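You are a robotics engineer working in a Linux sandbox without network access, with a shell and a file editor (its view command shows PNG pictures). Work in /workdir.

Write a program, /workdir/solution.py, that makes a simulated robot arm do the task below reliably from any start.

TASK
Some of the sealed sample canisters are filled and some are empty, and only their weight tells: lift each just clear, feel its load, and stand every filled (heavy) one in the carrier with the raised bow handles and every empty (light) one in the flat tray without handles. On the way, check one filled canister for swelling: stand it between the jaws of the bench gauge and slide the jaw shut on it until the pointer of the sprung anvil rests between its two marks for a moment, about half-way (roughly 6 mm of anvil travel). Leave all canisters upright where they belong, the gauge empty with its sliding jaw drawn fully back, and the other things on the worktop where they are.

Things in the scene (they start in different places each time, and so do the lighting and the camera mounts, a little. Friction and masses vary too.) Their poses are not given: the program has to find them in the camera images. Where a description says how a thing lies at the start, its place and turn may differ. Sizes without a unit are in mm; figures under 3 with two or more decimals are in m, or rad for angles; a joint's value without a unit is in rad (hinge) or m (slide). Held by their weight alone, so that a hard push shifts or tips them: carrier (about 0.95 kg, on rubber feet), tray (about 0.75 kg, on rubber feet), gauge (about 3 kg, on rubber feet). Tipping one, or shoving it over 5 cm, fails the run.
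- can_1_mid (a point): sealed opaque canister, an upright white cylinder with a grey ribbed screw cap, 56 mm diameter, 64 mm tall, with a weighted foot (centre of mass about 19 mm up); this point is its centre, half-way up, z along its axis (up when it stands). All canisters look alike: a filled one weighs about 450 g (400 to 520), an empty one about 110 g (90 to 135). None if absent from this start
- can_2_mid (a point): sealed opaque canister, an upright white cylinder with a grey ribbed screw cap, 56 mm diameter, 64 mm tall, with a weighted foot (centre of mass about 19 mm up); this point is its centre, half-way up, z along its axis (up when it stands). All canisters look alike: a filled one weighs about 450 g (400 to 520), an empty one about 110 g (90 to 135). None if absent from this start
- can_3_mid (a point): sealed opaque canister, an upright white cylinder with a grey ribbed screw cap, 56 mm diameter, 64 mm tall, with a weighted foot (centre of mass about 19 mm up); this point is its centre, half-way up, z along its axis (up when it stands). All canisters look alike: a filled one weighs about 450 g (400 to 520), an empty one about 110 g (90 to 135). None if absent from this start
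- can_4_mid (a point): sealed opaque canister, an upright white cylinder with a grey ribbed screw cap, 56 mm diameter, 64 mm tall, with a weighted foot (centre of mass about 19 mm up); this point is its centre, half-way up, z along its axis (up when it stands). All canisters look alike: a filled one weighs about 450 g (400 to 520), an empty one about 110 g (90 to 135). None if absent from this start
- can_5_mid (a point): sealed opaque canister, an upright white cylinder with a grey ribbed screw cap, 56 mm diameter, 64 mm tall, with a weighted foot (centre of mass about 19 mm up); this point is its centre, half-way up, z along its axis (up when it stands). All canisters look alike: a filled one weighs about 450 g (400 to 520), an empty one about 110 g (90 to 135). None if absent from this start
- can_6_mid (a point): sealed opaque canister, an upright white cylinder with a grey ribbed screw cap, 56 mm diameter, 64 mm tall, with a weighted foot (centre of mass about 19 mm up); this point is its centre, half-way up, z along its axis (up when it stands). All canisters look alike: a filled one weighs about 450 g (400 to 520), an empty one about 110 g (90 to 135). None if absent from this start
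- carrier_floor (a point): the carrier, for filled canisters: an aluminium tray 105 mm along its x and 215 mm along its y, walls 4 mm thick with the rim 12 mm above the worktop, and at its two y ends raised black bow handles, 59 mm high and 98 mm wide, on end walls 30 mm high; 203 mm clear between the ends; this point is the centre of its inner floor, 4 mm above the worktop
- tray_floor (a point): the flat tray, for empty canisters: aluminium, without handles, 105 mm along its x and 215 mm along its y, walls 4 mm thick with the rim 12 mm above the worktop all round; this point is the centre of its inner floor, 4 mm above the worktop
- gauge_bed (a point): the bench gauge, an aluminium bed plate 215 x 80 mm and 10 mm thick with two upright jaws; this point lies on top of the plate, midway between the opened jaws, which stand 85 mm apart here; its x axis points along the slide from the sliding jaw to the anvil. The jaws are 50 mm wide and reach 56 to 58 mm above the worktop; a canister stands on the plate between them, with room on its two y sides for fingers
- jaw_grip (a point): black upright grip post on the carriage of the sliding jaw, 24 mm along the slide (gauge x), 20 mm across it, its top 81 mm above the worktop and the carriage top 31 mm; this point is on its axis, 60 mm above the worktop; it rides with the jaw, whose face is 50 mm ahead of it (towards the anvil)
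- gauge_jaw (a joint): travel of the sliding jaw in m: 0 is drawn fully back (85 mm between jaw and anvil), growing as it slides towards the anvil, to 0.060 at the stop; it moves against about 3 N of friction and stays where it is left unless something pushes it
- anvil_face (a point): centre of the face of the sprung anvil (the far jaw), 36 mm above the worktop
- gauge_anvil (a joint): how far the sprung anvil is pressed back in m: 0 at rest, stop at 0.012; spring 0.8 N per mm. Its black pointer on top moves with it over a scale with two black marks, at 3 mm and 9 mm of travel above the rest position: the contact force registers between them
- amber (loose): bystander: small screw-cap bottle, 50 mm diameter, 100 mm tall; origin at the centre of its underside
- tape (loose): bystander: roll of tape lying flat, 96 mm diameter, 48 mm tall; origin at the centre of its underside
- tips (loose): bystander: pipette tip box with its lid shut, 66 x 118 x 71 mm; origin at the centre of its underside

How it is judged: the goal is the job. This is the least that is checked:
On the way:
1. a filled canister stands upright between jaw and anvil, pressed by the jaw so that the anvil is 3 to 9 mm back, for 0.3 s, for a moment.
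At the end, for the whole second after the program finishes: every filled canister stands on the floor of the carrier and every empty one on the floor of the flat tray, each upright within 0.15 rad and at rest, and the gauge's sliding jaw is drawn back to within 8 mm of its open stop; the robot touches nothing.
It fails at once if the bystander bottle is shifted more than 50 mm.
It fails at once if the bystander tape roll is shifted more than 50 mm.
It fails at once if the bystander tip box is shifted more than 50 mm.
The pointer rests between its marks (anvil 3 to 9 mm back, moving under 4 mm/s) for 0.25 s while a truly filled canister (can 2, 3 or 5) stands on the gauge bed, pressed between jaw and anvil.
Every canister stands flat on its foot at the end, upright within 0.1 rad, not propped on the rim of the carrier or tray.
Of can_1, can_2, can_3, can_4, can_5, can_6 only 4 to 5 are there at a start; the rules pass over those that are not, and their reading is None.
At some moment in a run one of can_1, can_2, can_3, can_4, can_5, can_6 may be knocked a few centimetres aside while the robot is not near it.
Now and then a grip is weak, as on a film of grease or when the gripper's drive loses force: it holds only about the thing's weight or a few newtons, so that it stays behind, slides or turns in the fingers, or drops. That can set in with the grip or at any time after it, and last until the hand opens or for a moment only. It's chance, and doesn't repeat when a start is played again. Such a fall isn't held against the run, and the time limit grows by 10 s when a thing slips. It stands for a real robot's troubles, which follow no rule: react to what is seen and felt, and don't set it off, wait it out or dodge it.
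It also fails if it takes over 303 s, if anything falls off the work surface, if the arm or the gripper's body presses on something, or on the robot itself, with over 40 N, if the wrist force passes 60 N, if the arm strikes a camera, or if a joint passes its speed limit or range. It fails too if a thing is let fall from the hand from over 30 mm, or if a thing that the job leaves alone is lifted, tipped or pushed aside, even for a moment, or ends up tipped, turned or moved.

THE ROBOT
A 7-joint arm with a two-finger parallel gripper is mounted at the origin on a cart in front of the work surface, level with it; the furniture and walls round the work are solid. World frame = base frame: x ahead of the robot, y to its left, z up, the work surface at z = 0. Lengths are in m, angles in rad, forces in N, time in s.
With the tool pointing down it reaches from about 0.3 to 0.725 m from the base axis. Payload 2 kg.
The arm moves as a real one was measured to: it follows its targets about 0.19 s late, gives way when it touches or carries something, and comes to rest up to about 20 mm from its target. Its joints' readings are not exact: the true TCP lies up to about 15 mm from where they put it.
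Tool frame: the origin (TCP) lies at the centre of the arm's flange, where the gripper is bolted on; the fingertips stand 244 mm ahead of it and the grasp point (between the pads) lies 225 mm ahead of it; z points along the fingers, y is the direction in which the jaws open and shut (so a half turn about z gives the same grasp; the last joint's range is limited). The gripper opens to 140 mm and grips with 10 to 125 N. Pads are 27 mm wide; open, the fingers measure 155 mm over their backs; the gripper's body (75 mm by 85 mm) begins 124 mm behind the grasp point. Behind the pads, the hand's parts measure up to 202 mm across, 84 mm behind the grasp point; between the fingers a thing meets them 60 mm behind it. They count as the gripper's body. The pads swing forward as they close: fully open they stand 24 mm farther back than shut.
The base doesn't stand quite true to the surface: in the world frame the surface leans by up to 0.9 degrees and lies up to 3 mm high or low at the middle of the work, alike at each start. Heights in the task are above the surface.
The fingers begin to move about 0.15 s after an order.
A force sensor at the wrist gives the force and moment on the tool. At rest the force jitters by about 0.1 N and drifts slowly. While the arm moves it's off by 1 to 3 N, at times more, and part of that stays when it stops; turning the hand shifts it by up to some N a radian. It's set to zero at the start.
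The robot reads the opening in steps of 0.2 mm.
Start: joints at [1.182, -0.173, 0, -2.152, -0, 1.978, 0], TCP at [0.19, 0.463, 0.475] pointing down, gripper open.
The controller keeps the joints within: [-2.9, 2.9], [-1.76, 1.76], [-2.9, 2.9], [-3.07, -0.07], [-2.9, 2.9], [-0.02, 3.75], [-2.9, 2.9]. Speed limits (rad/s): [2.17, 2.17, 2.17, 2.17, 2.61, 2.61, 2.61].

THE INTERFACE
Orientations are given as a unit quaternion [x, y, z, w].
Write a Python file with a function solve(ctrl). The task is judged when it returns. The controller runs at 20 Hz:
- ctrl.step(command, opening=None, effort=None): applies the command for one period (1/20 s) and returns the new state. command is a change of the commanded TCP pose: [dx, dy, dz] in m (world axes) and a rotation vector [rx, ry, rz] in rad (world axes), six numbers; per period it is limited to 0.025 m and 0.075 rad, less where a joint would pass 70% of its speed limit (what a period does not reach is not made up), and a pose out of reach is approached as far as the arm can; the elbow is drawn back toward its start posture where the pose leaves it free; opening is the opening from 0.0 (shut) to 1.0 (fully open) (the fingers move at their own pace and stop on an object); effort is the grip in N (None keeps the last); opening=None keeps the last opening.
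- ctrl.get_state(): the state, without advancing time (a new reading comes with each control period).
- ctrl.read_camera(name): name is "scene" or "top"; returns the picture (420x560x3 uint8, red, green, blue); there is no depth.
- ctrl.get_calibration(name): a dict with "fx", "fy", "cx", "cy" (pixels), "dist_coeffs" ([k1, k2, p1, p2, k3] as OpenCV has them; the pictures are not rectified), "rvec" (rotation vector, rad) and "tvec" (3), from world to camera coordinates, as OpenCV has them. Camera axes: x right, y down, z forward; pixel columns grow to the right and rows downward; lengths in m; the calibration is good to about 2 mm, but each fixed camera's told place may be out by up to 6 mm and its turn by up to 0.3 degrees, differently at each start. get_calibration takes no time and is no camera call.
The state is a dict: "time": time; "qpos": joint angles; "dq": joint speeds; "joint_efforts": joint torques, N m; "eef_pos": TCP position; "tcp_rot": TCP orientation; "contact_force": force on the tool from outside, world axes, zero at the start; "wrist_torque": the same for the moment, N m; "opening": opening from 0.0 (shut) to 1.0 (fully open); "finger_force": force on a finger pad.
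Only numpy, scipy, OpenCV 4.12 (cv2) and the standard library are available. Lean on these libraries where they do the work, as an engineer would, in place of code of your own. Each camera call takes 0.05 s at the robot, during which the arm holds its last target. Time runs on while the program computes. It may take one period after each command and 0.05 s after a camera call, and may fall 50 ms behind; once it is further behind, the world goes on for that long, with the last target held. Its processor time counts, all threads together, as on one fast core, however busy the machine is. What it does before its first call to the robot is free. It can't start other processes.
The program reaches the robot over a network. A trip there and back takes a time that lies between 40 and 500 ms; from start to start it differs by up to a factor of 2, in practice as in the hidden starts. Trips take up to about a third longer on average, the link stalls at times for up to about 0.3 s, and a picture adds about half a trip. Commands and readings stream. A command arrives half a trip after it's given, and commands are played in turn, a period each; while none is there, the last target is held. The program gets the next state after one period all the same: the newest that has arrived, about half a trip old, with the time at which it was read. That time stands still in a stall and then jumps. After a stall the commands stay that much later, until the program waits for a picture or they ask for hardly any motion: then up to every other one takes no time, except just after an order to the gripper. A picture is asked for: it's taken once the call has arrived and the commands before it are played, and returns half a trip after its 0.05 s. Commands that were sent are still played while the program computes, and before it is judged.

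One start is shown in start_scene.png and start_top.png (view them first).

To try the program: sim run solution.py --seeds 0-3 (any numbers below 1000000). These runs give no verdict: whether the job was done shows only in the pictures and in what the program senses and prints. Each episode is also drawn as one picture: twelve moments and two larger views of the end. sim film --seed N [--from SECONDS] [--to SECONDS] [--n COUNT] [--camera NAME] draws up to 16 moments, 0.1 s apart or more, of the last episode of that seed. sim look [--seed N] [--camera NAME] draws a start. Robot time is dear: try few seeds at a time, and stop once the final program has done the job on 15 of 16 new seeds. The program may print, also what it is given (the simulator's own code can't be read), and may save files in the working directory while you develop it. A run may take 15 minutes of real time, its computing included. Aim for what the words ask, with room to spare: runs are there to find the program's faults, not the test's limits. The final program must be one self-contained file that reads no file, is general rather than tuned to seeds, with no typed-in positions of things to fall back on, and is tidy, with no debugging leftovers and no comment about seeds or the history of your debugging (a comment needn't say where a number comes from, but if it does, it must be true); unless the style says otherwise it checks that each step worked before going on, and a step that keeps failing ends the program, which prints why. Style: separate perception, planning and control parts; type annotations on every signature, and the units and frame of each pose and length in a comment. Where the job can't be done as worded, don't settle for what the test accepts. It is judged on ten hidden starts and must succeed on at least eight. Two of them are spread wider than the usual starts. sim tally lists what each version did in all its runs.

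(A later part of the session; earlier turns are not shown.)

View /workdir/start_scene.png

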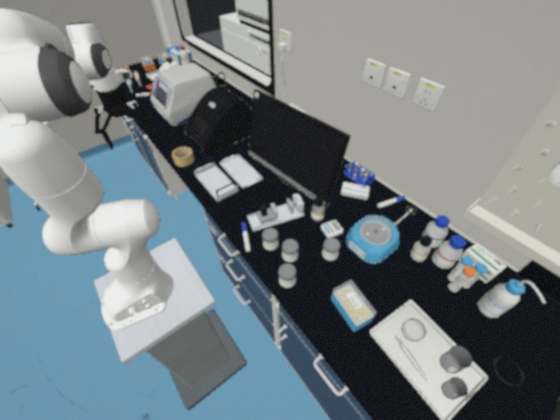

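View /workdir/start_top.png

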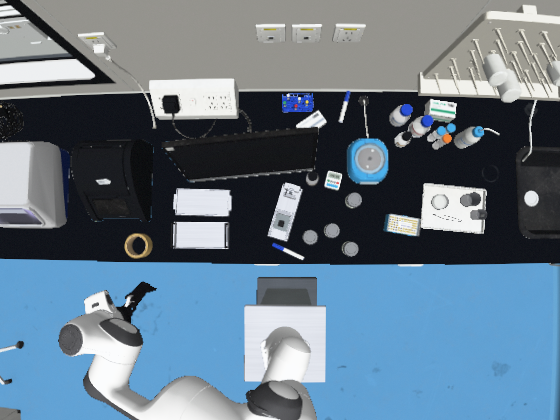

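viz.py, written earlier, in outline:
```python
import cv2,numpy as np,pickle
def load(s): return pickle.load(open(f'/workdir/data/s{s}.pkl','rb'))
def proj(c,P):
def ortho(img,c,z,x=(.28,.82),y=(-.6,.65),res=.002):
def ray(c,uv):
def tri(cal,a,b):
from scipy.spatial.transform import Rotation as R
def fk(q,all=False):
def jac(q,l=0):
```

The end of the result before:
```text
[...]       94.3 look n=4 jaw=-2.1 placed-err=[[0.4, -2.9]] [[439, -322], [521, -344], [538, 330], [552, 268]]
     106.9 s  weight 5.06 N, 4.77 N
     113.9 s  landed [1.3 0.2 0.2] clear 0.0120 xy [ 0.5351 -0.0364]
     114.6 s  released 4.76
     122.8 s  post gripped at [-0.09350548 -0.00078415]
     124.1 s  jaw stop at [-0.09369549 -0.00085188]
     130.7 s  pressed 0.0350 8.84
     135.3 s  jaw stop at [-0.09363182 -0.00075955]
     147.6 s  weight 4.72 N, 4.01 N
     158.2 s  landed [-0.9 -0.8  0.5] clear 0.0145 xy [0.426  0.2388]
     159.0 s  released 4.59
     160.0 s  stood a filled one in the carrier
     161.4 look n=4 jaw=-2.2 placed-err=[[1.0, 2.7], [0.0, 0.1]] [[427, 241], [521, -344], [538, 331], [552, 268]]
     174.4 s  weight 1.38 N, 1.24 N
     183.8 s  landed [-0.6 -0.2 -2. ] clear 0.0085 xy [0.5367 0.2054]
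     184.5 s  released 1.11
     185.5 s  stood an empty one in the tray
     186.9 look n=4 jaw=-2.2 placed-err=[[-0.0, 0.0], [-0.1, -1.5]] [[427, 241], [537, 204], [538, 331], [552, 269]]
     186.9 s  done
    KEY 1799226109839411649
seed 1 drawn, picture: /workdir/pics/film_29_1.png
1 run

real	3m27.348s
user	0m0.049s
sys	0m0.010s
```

```bash
cd /workdir; cat > pl.py <<'E'
from viz import *
import sys
d=pickle.load(open(f'data/r{sys.argv[1]}.pkl','rb'));a,b=float(sys.argv[2]),float(sys.argv[3])
S=d['steps'];t=np.array([s[0]['time'] for s in S]);g=np.array([s[1] for s in S]);h=np.array([s[3] for s in S])
gd=np.vstack([g[:6],g[:-6]]);gr=np.array([s[2] for s in S]);gr=np.vstack([gr[:6],gr[:-6]]);er=(R.from_quat([s[4] for s in S])*R.from_quat(gr).inv()).as_rotvec()
m=(t>a)&(t<b);f=lambda k:np.array([s[0][k] for s in S])[m]
plot(t[m],{'pos':h[m],'err mm':np.clip((h-gd)[m]*1e3,-10,10),'rot mrad':np.clip(er[m]*1e3,-40,40),'F':f('contact_force'),'T':f('wrist_torque'),'open, ff':np.c_[f('opening')*140,f('finger_force')]},'/tmp/a.png',H=240)
E
python3 pl.py 1 94 162
```

View /tmp/a.png

View /workdir/pics/film_29_1.png

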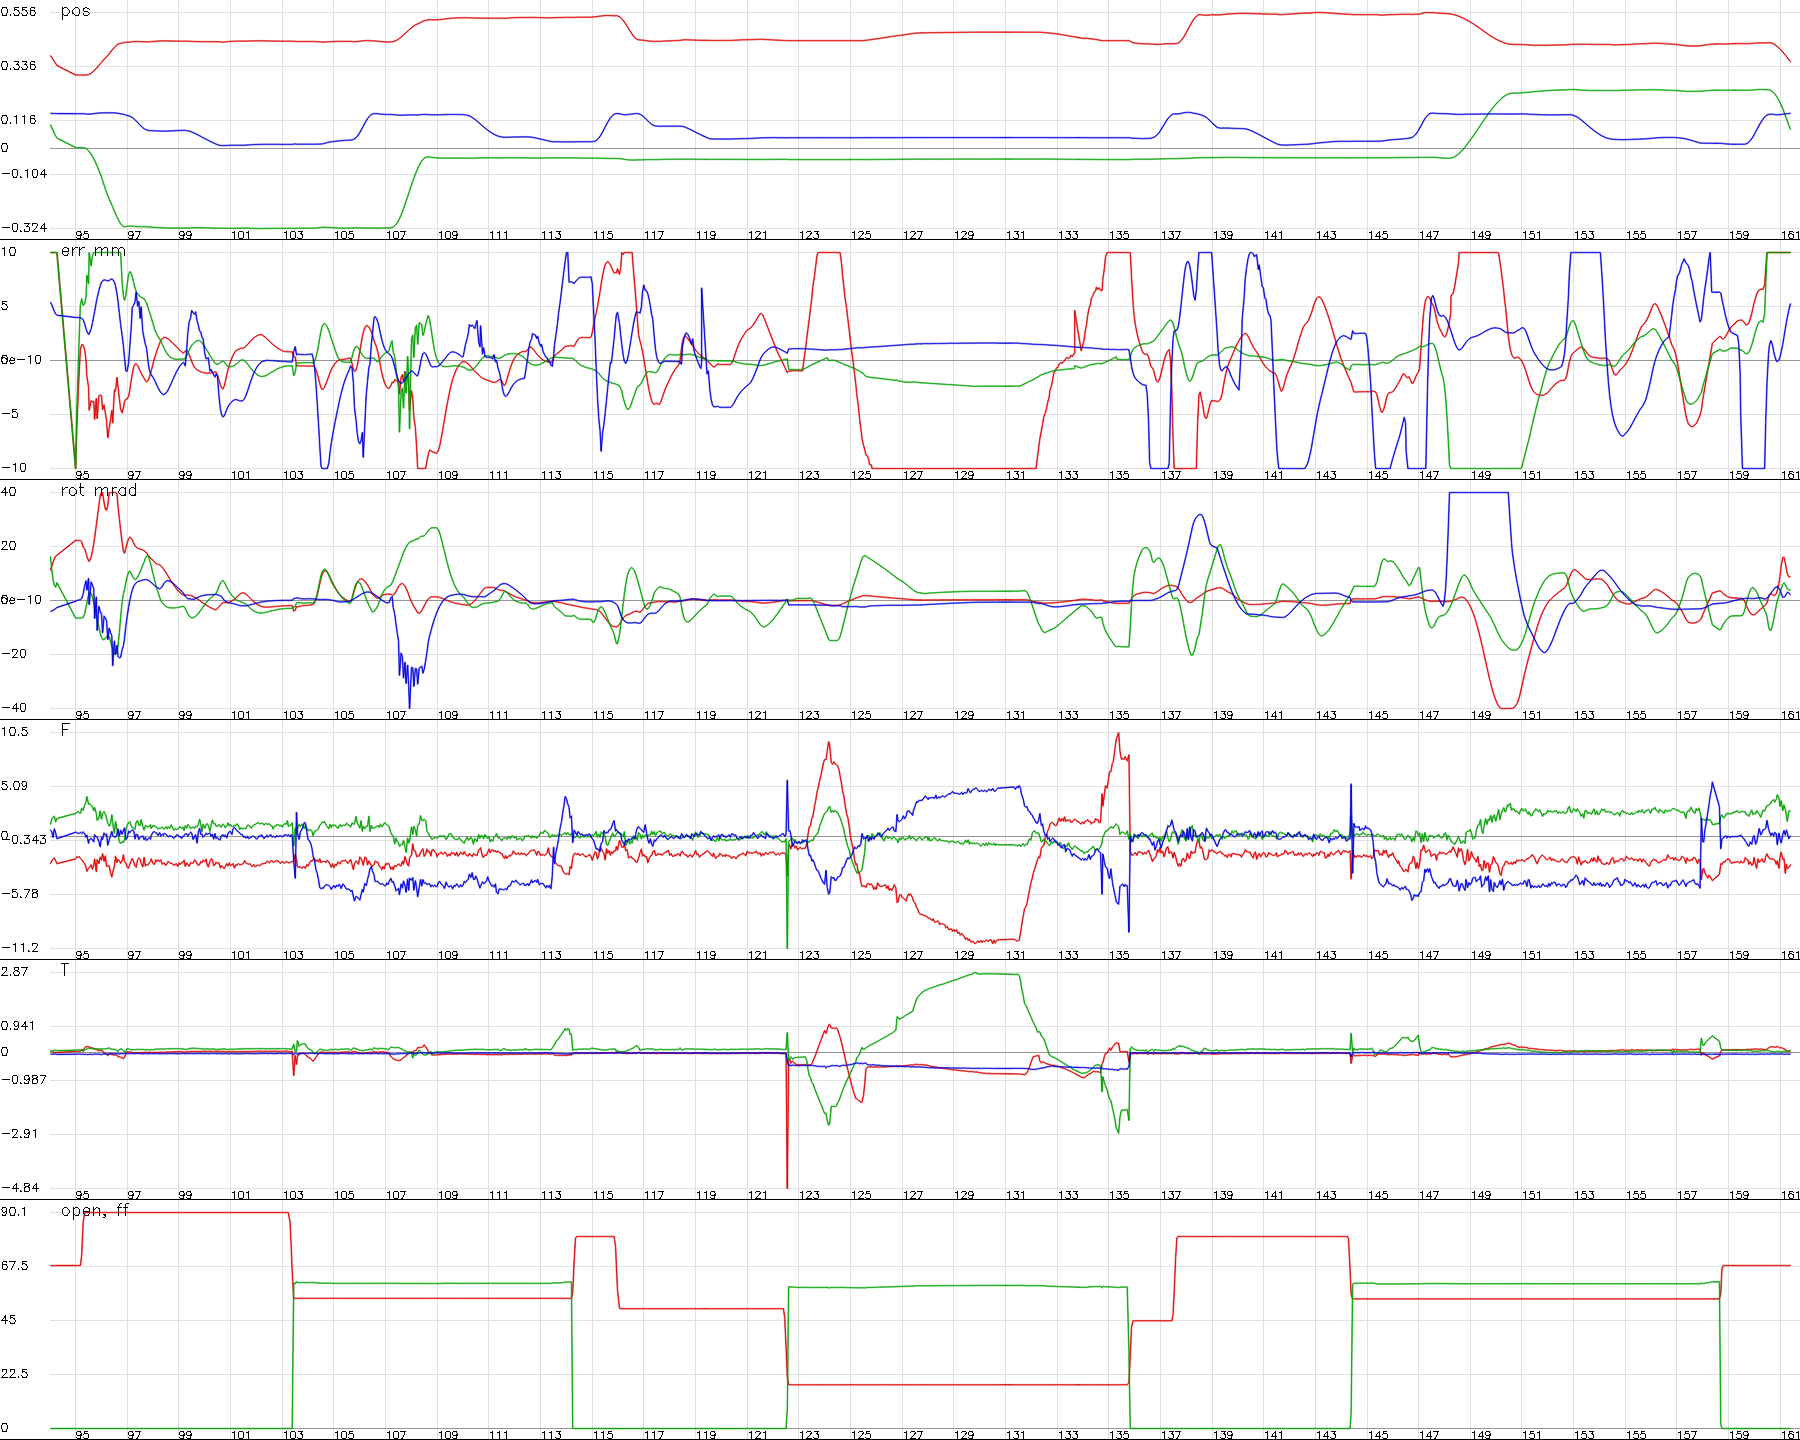

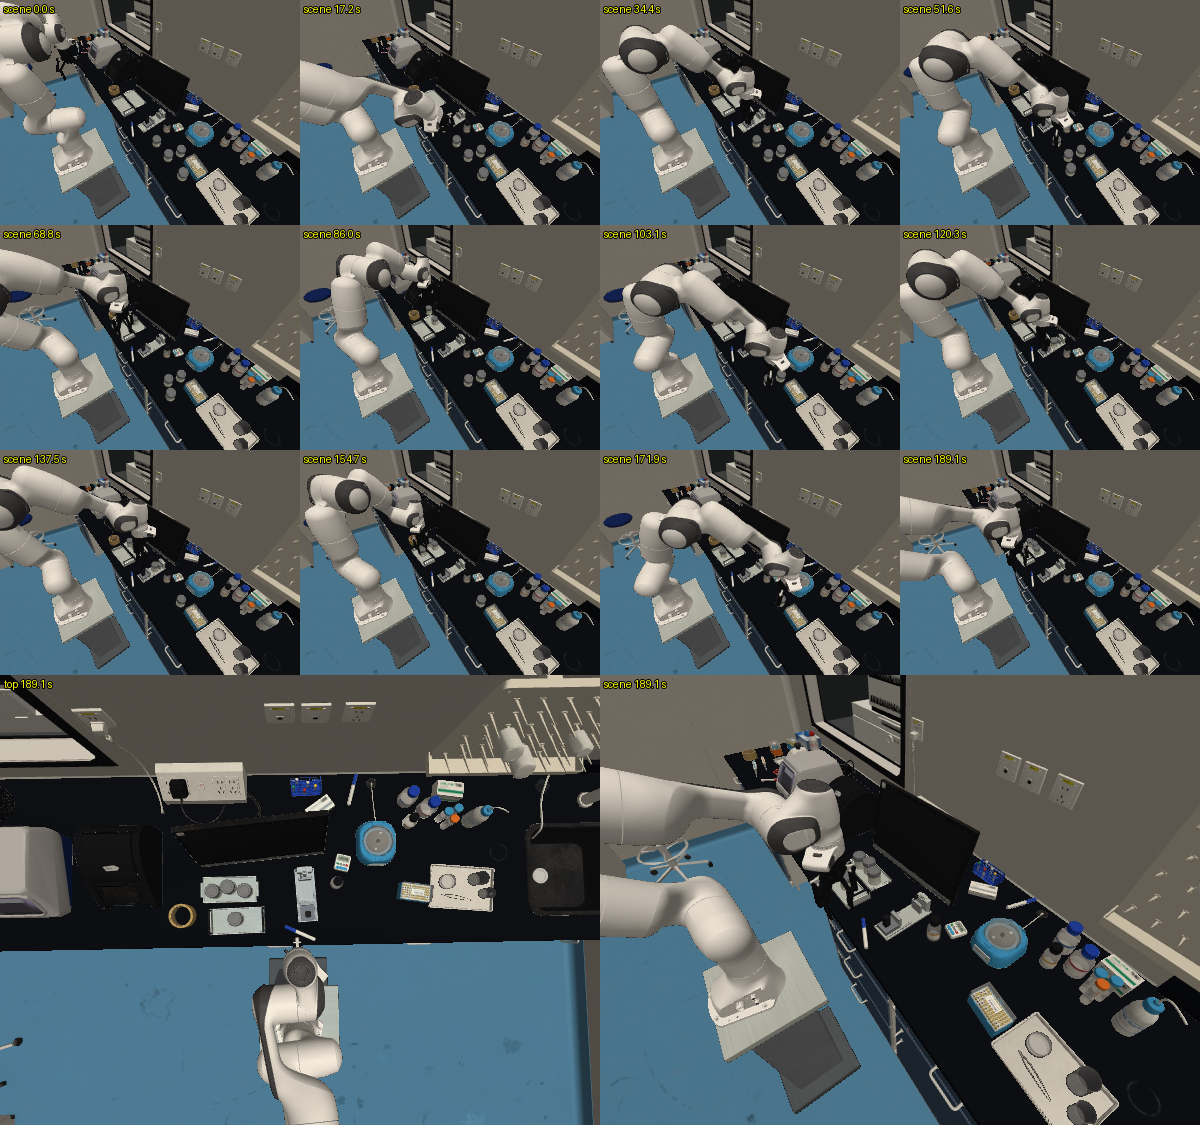

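```bash
cd /workdir; cat > anv.py <<'E'
from viz import *
import sys,re
def curve(seed,a,b):
    d=pickle.load(open(f'data/r{seed}.pkl','rb'));c,yaw=d['layout'][2];u=np.array([np.cos(yaw),np.sin(yaw),0])
    S=[s for s in d['steps'] if a<s[0]['time']<b]
    x=np.array([(s[3]-.018*R.from_quat(s[4]).apply([0,0,1])-np.r_[c,0])@u for s in S]);F=np.array([-s[0]['contact_force']@u for s in S])
    x=(x-x.min())*1e3
    im=np.full((400,900,3),255,np.uint8)
    for k in range(0,45,5):cv2.line(im,(20+k*20,0),(20+k*20,400),(200,)*3);cv2.putText(im,str(k),(20+k*20,395),0,.4,(0,0,0))
    for k in range(-4,16,2):cv2.line(im,(0,320-k*20),(900,320-k*20),(200,)*3);cv2.putText(im,str(k),(0,320-k*20),0,.4,(0,0,0))
    cv2.polylines(im,[np.int32(np.c_[20+x*20,320-F*20])],False,(0,0,200),1,cv2.LINE_AA);cv2.putText(im,str(seed),(60,30),0,.8,(0,0,0));return im
if __name__=='__main__':
    im=curve(1,123,135.5)
    d=pickle.load(open('data/r1.pkl','rb'))
    P=[p for p in d['pics'] if 129<p[1]['time']<132]+d['pics'][-2:]
    ims=[ortho(p[2],d['cal'][p[0]],.06,(.35,.7),(-.2,.25) if i<2 else (0,.45),.0005) for i,p in enumerate(P)]
    ims=[i[:700,:900,::-1] for i in ims]
    cv2.imwrite('/tmp/a.png',np.vstack([np.hstack([im,im*0]),np.hstack(ims[:2]),np.hstack(ims[2:])]))
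E
python3 anv.py; python3 -c "
from viz import *
d=pickle.load(open('data/r1.pkl','rb'));t=np.array([s[0]['time'] for s in d['steps']]);dt=np.diff(t)
print([(round(a,1),round(b,2)) for a,b in zip(t.tolist(),dt.tolist()) if b>.11 or b<.005])"
```

View /tmp/a.png

```text
[(6.5, 0.26), (8.2, 0.29), (15.0, 0.29), (17.1, 0.34), (19.1, 0.3), (19.4, 0.12), (25.7, 0.44), (26.8, 0.0), (26.8, 0.14), (27.6, 0.69), (38.9, 0.0), (38.9, 0.0), (38.9, 0.0), (38.9, 0.0), (38.9, 0.27), (39.9, 0.0), (39.9, 0.12), (41.5, 0.0), (44.4, 0.9), (53.8, 0.0), (53.8, 0.13), (59.1, 0.0), (59.1, 0.12), (68.9, 0.73), (72.1, 0.0), (73.7, 0.0), (73.7, 0.12), (82.6, 0.0), (82.6, 0.0), (82.6, 0.0), (82.6, 0.2), (83.6, 0.0), (83.6, 0.0), (83.6, 0.15), (94.3, 0.72), (119.2, 0.0), (119.2, 0.0), (119.2, 0.0), (119.2, 0.21), (127.7, 0.0), (130.7, 0.62), (133.7, 0.0), (133.7, 0.0), (133.7, 0.0), (133.7, 0.0), (133.7, 0.25), (139.0, 0.0), (139.0, 0.0), (139.0, 0.0), (139.0, 0.21), (158.3, 0.0), (158.3, 0.0), (158.3, 0.0), (158.3, 0.0), (158.3, 0.28), (159.1, 0.0), (159.1, 0.0), (159.1, 0.0), (159.1, 0.24), (161.4, 0.87), (164.0, 0.0), (174.8, 0.0), (174.8, 0.0), (174.8, 0.17), (176.9, 0.0), (176.9, 0.0), (176.9, 0.19), (181.6, 0.0), (181.6, 0.12)]
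```

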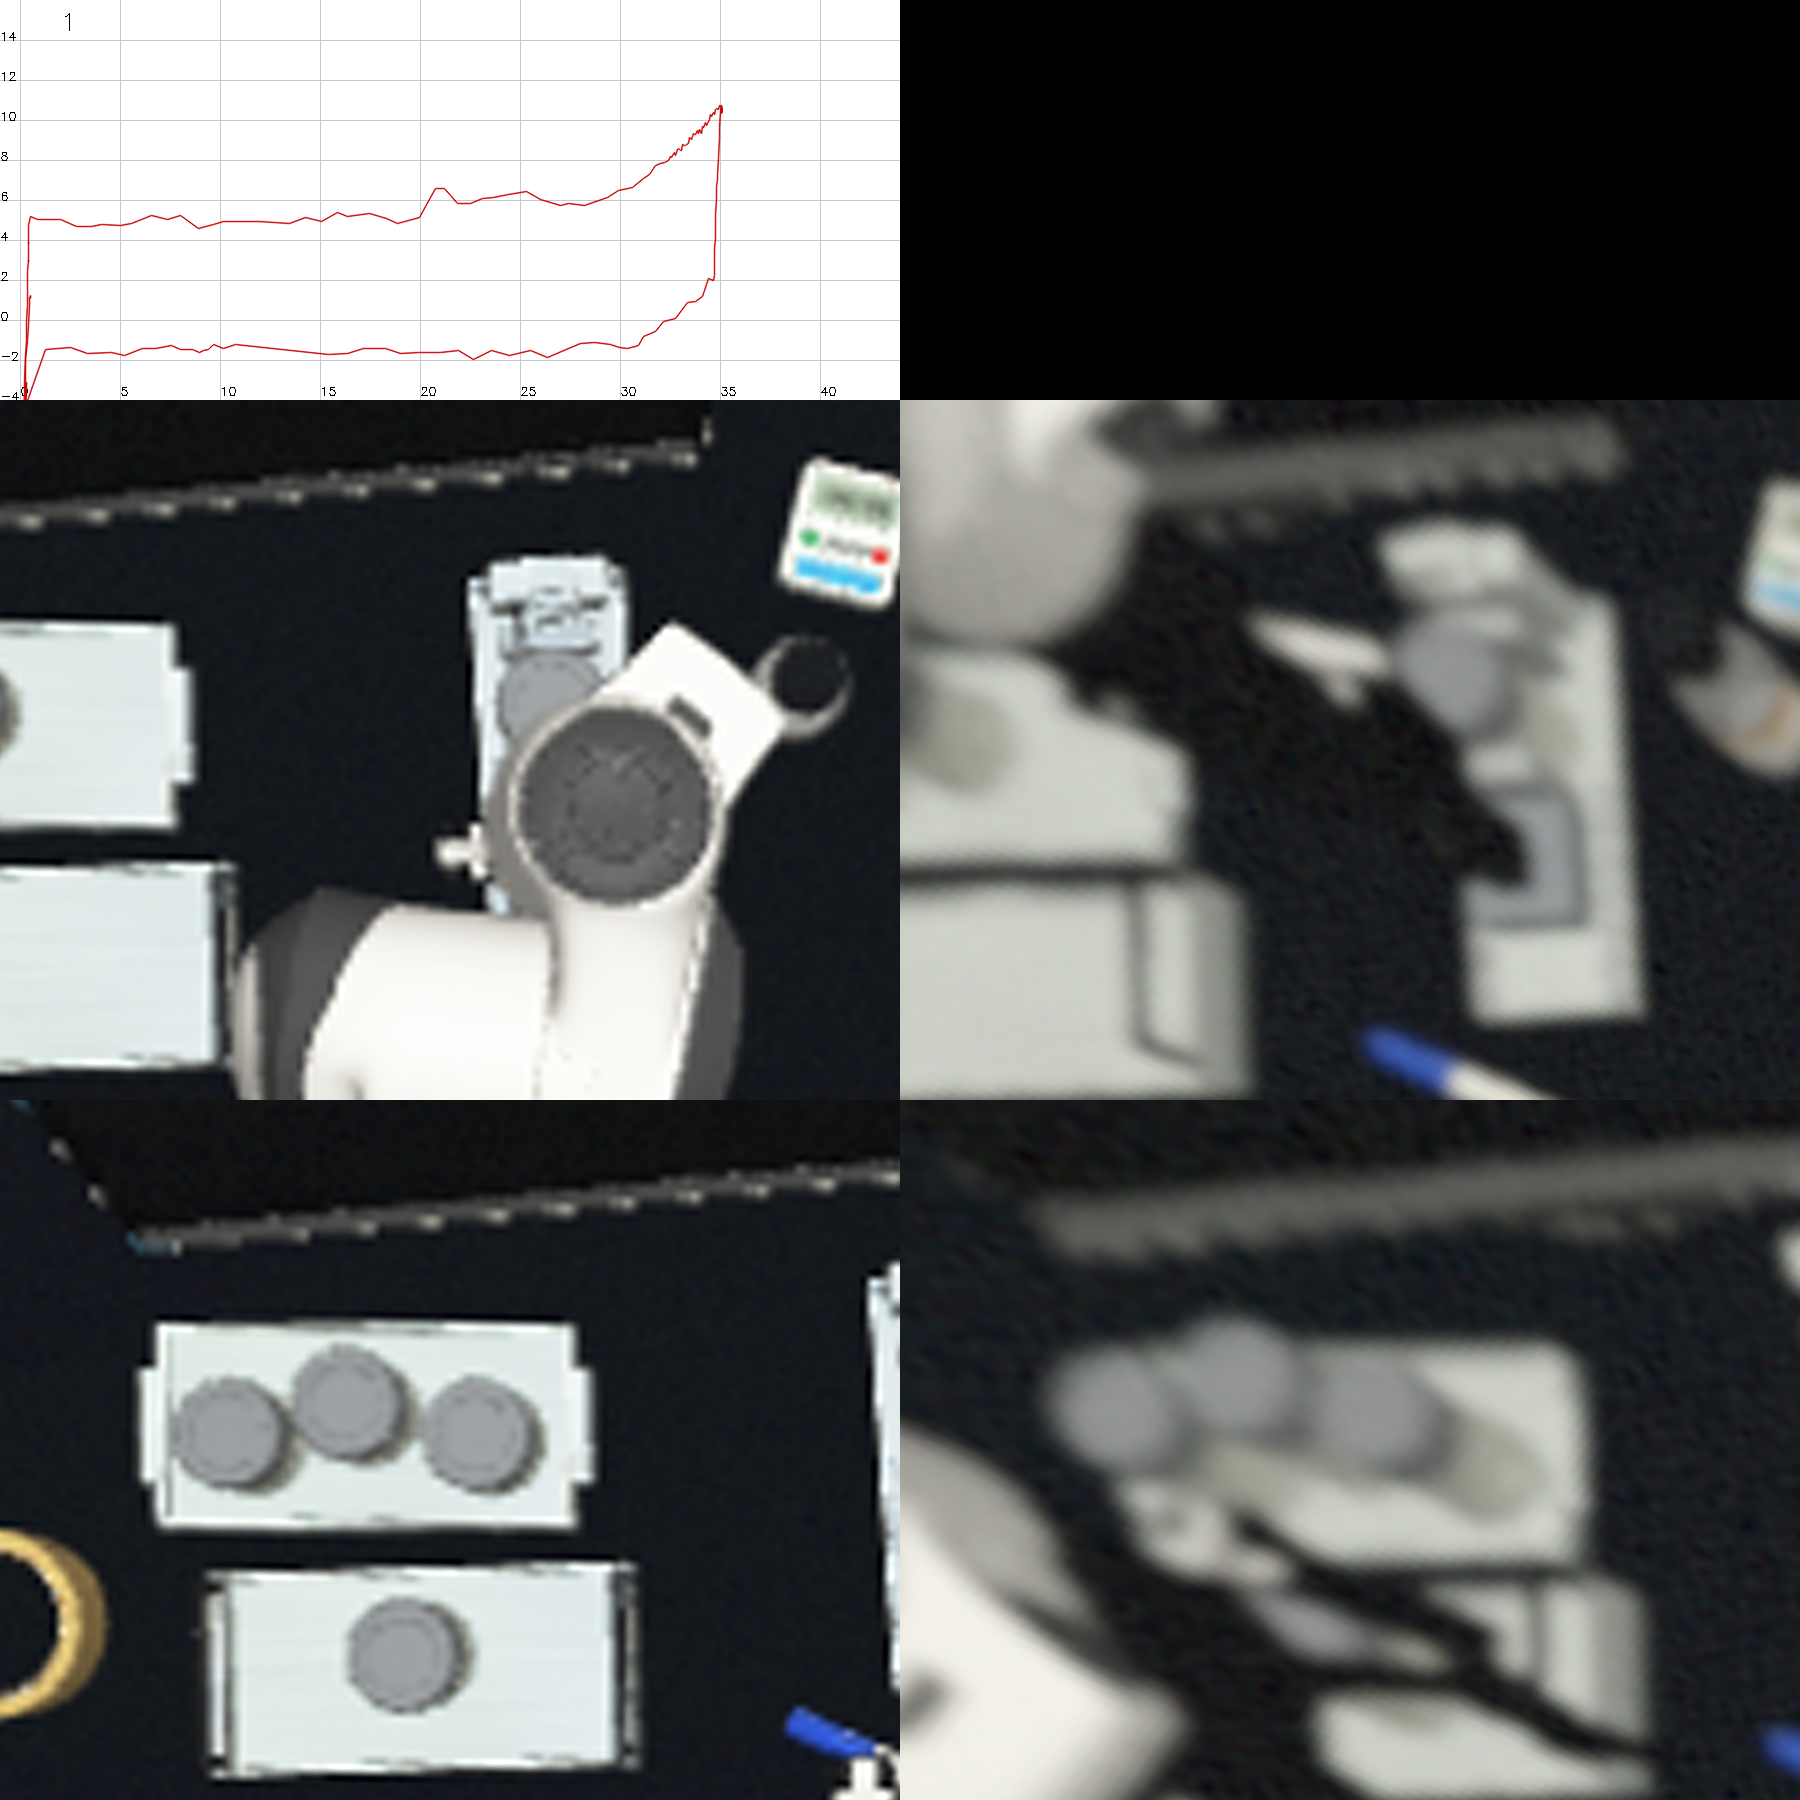

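```bash
cd /workdir; sed -i "s/'T':f('wrist_torque'),/'trim':np.array([s[5] for s in S])[m]*[1e3,1e3,1e3,250,250,250],'dq':np.clip(f('dq'),-.1,.1),/" pl.py; python3 pl.py 1 96 122
```

View /tmp/a.png

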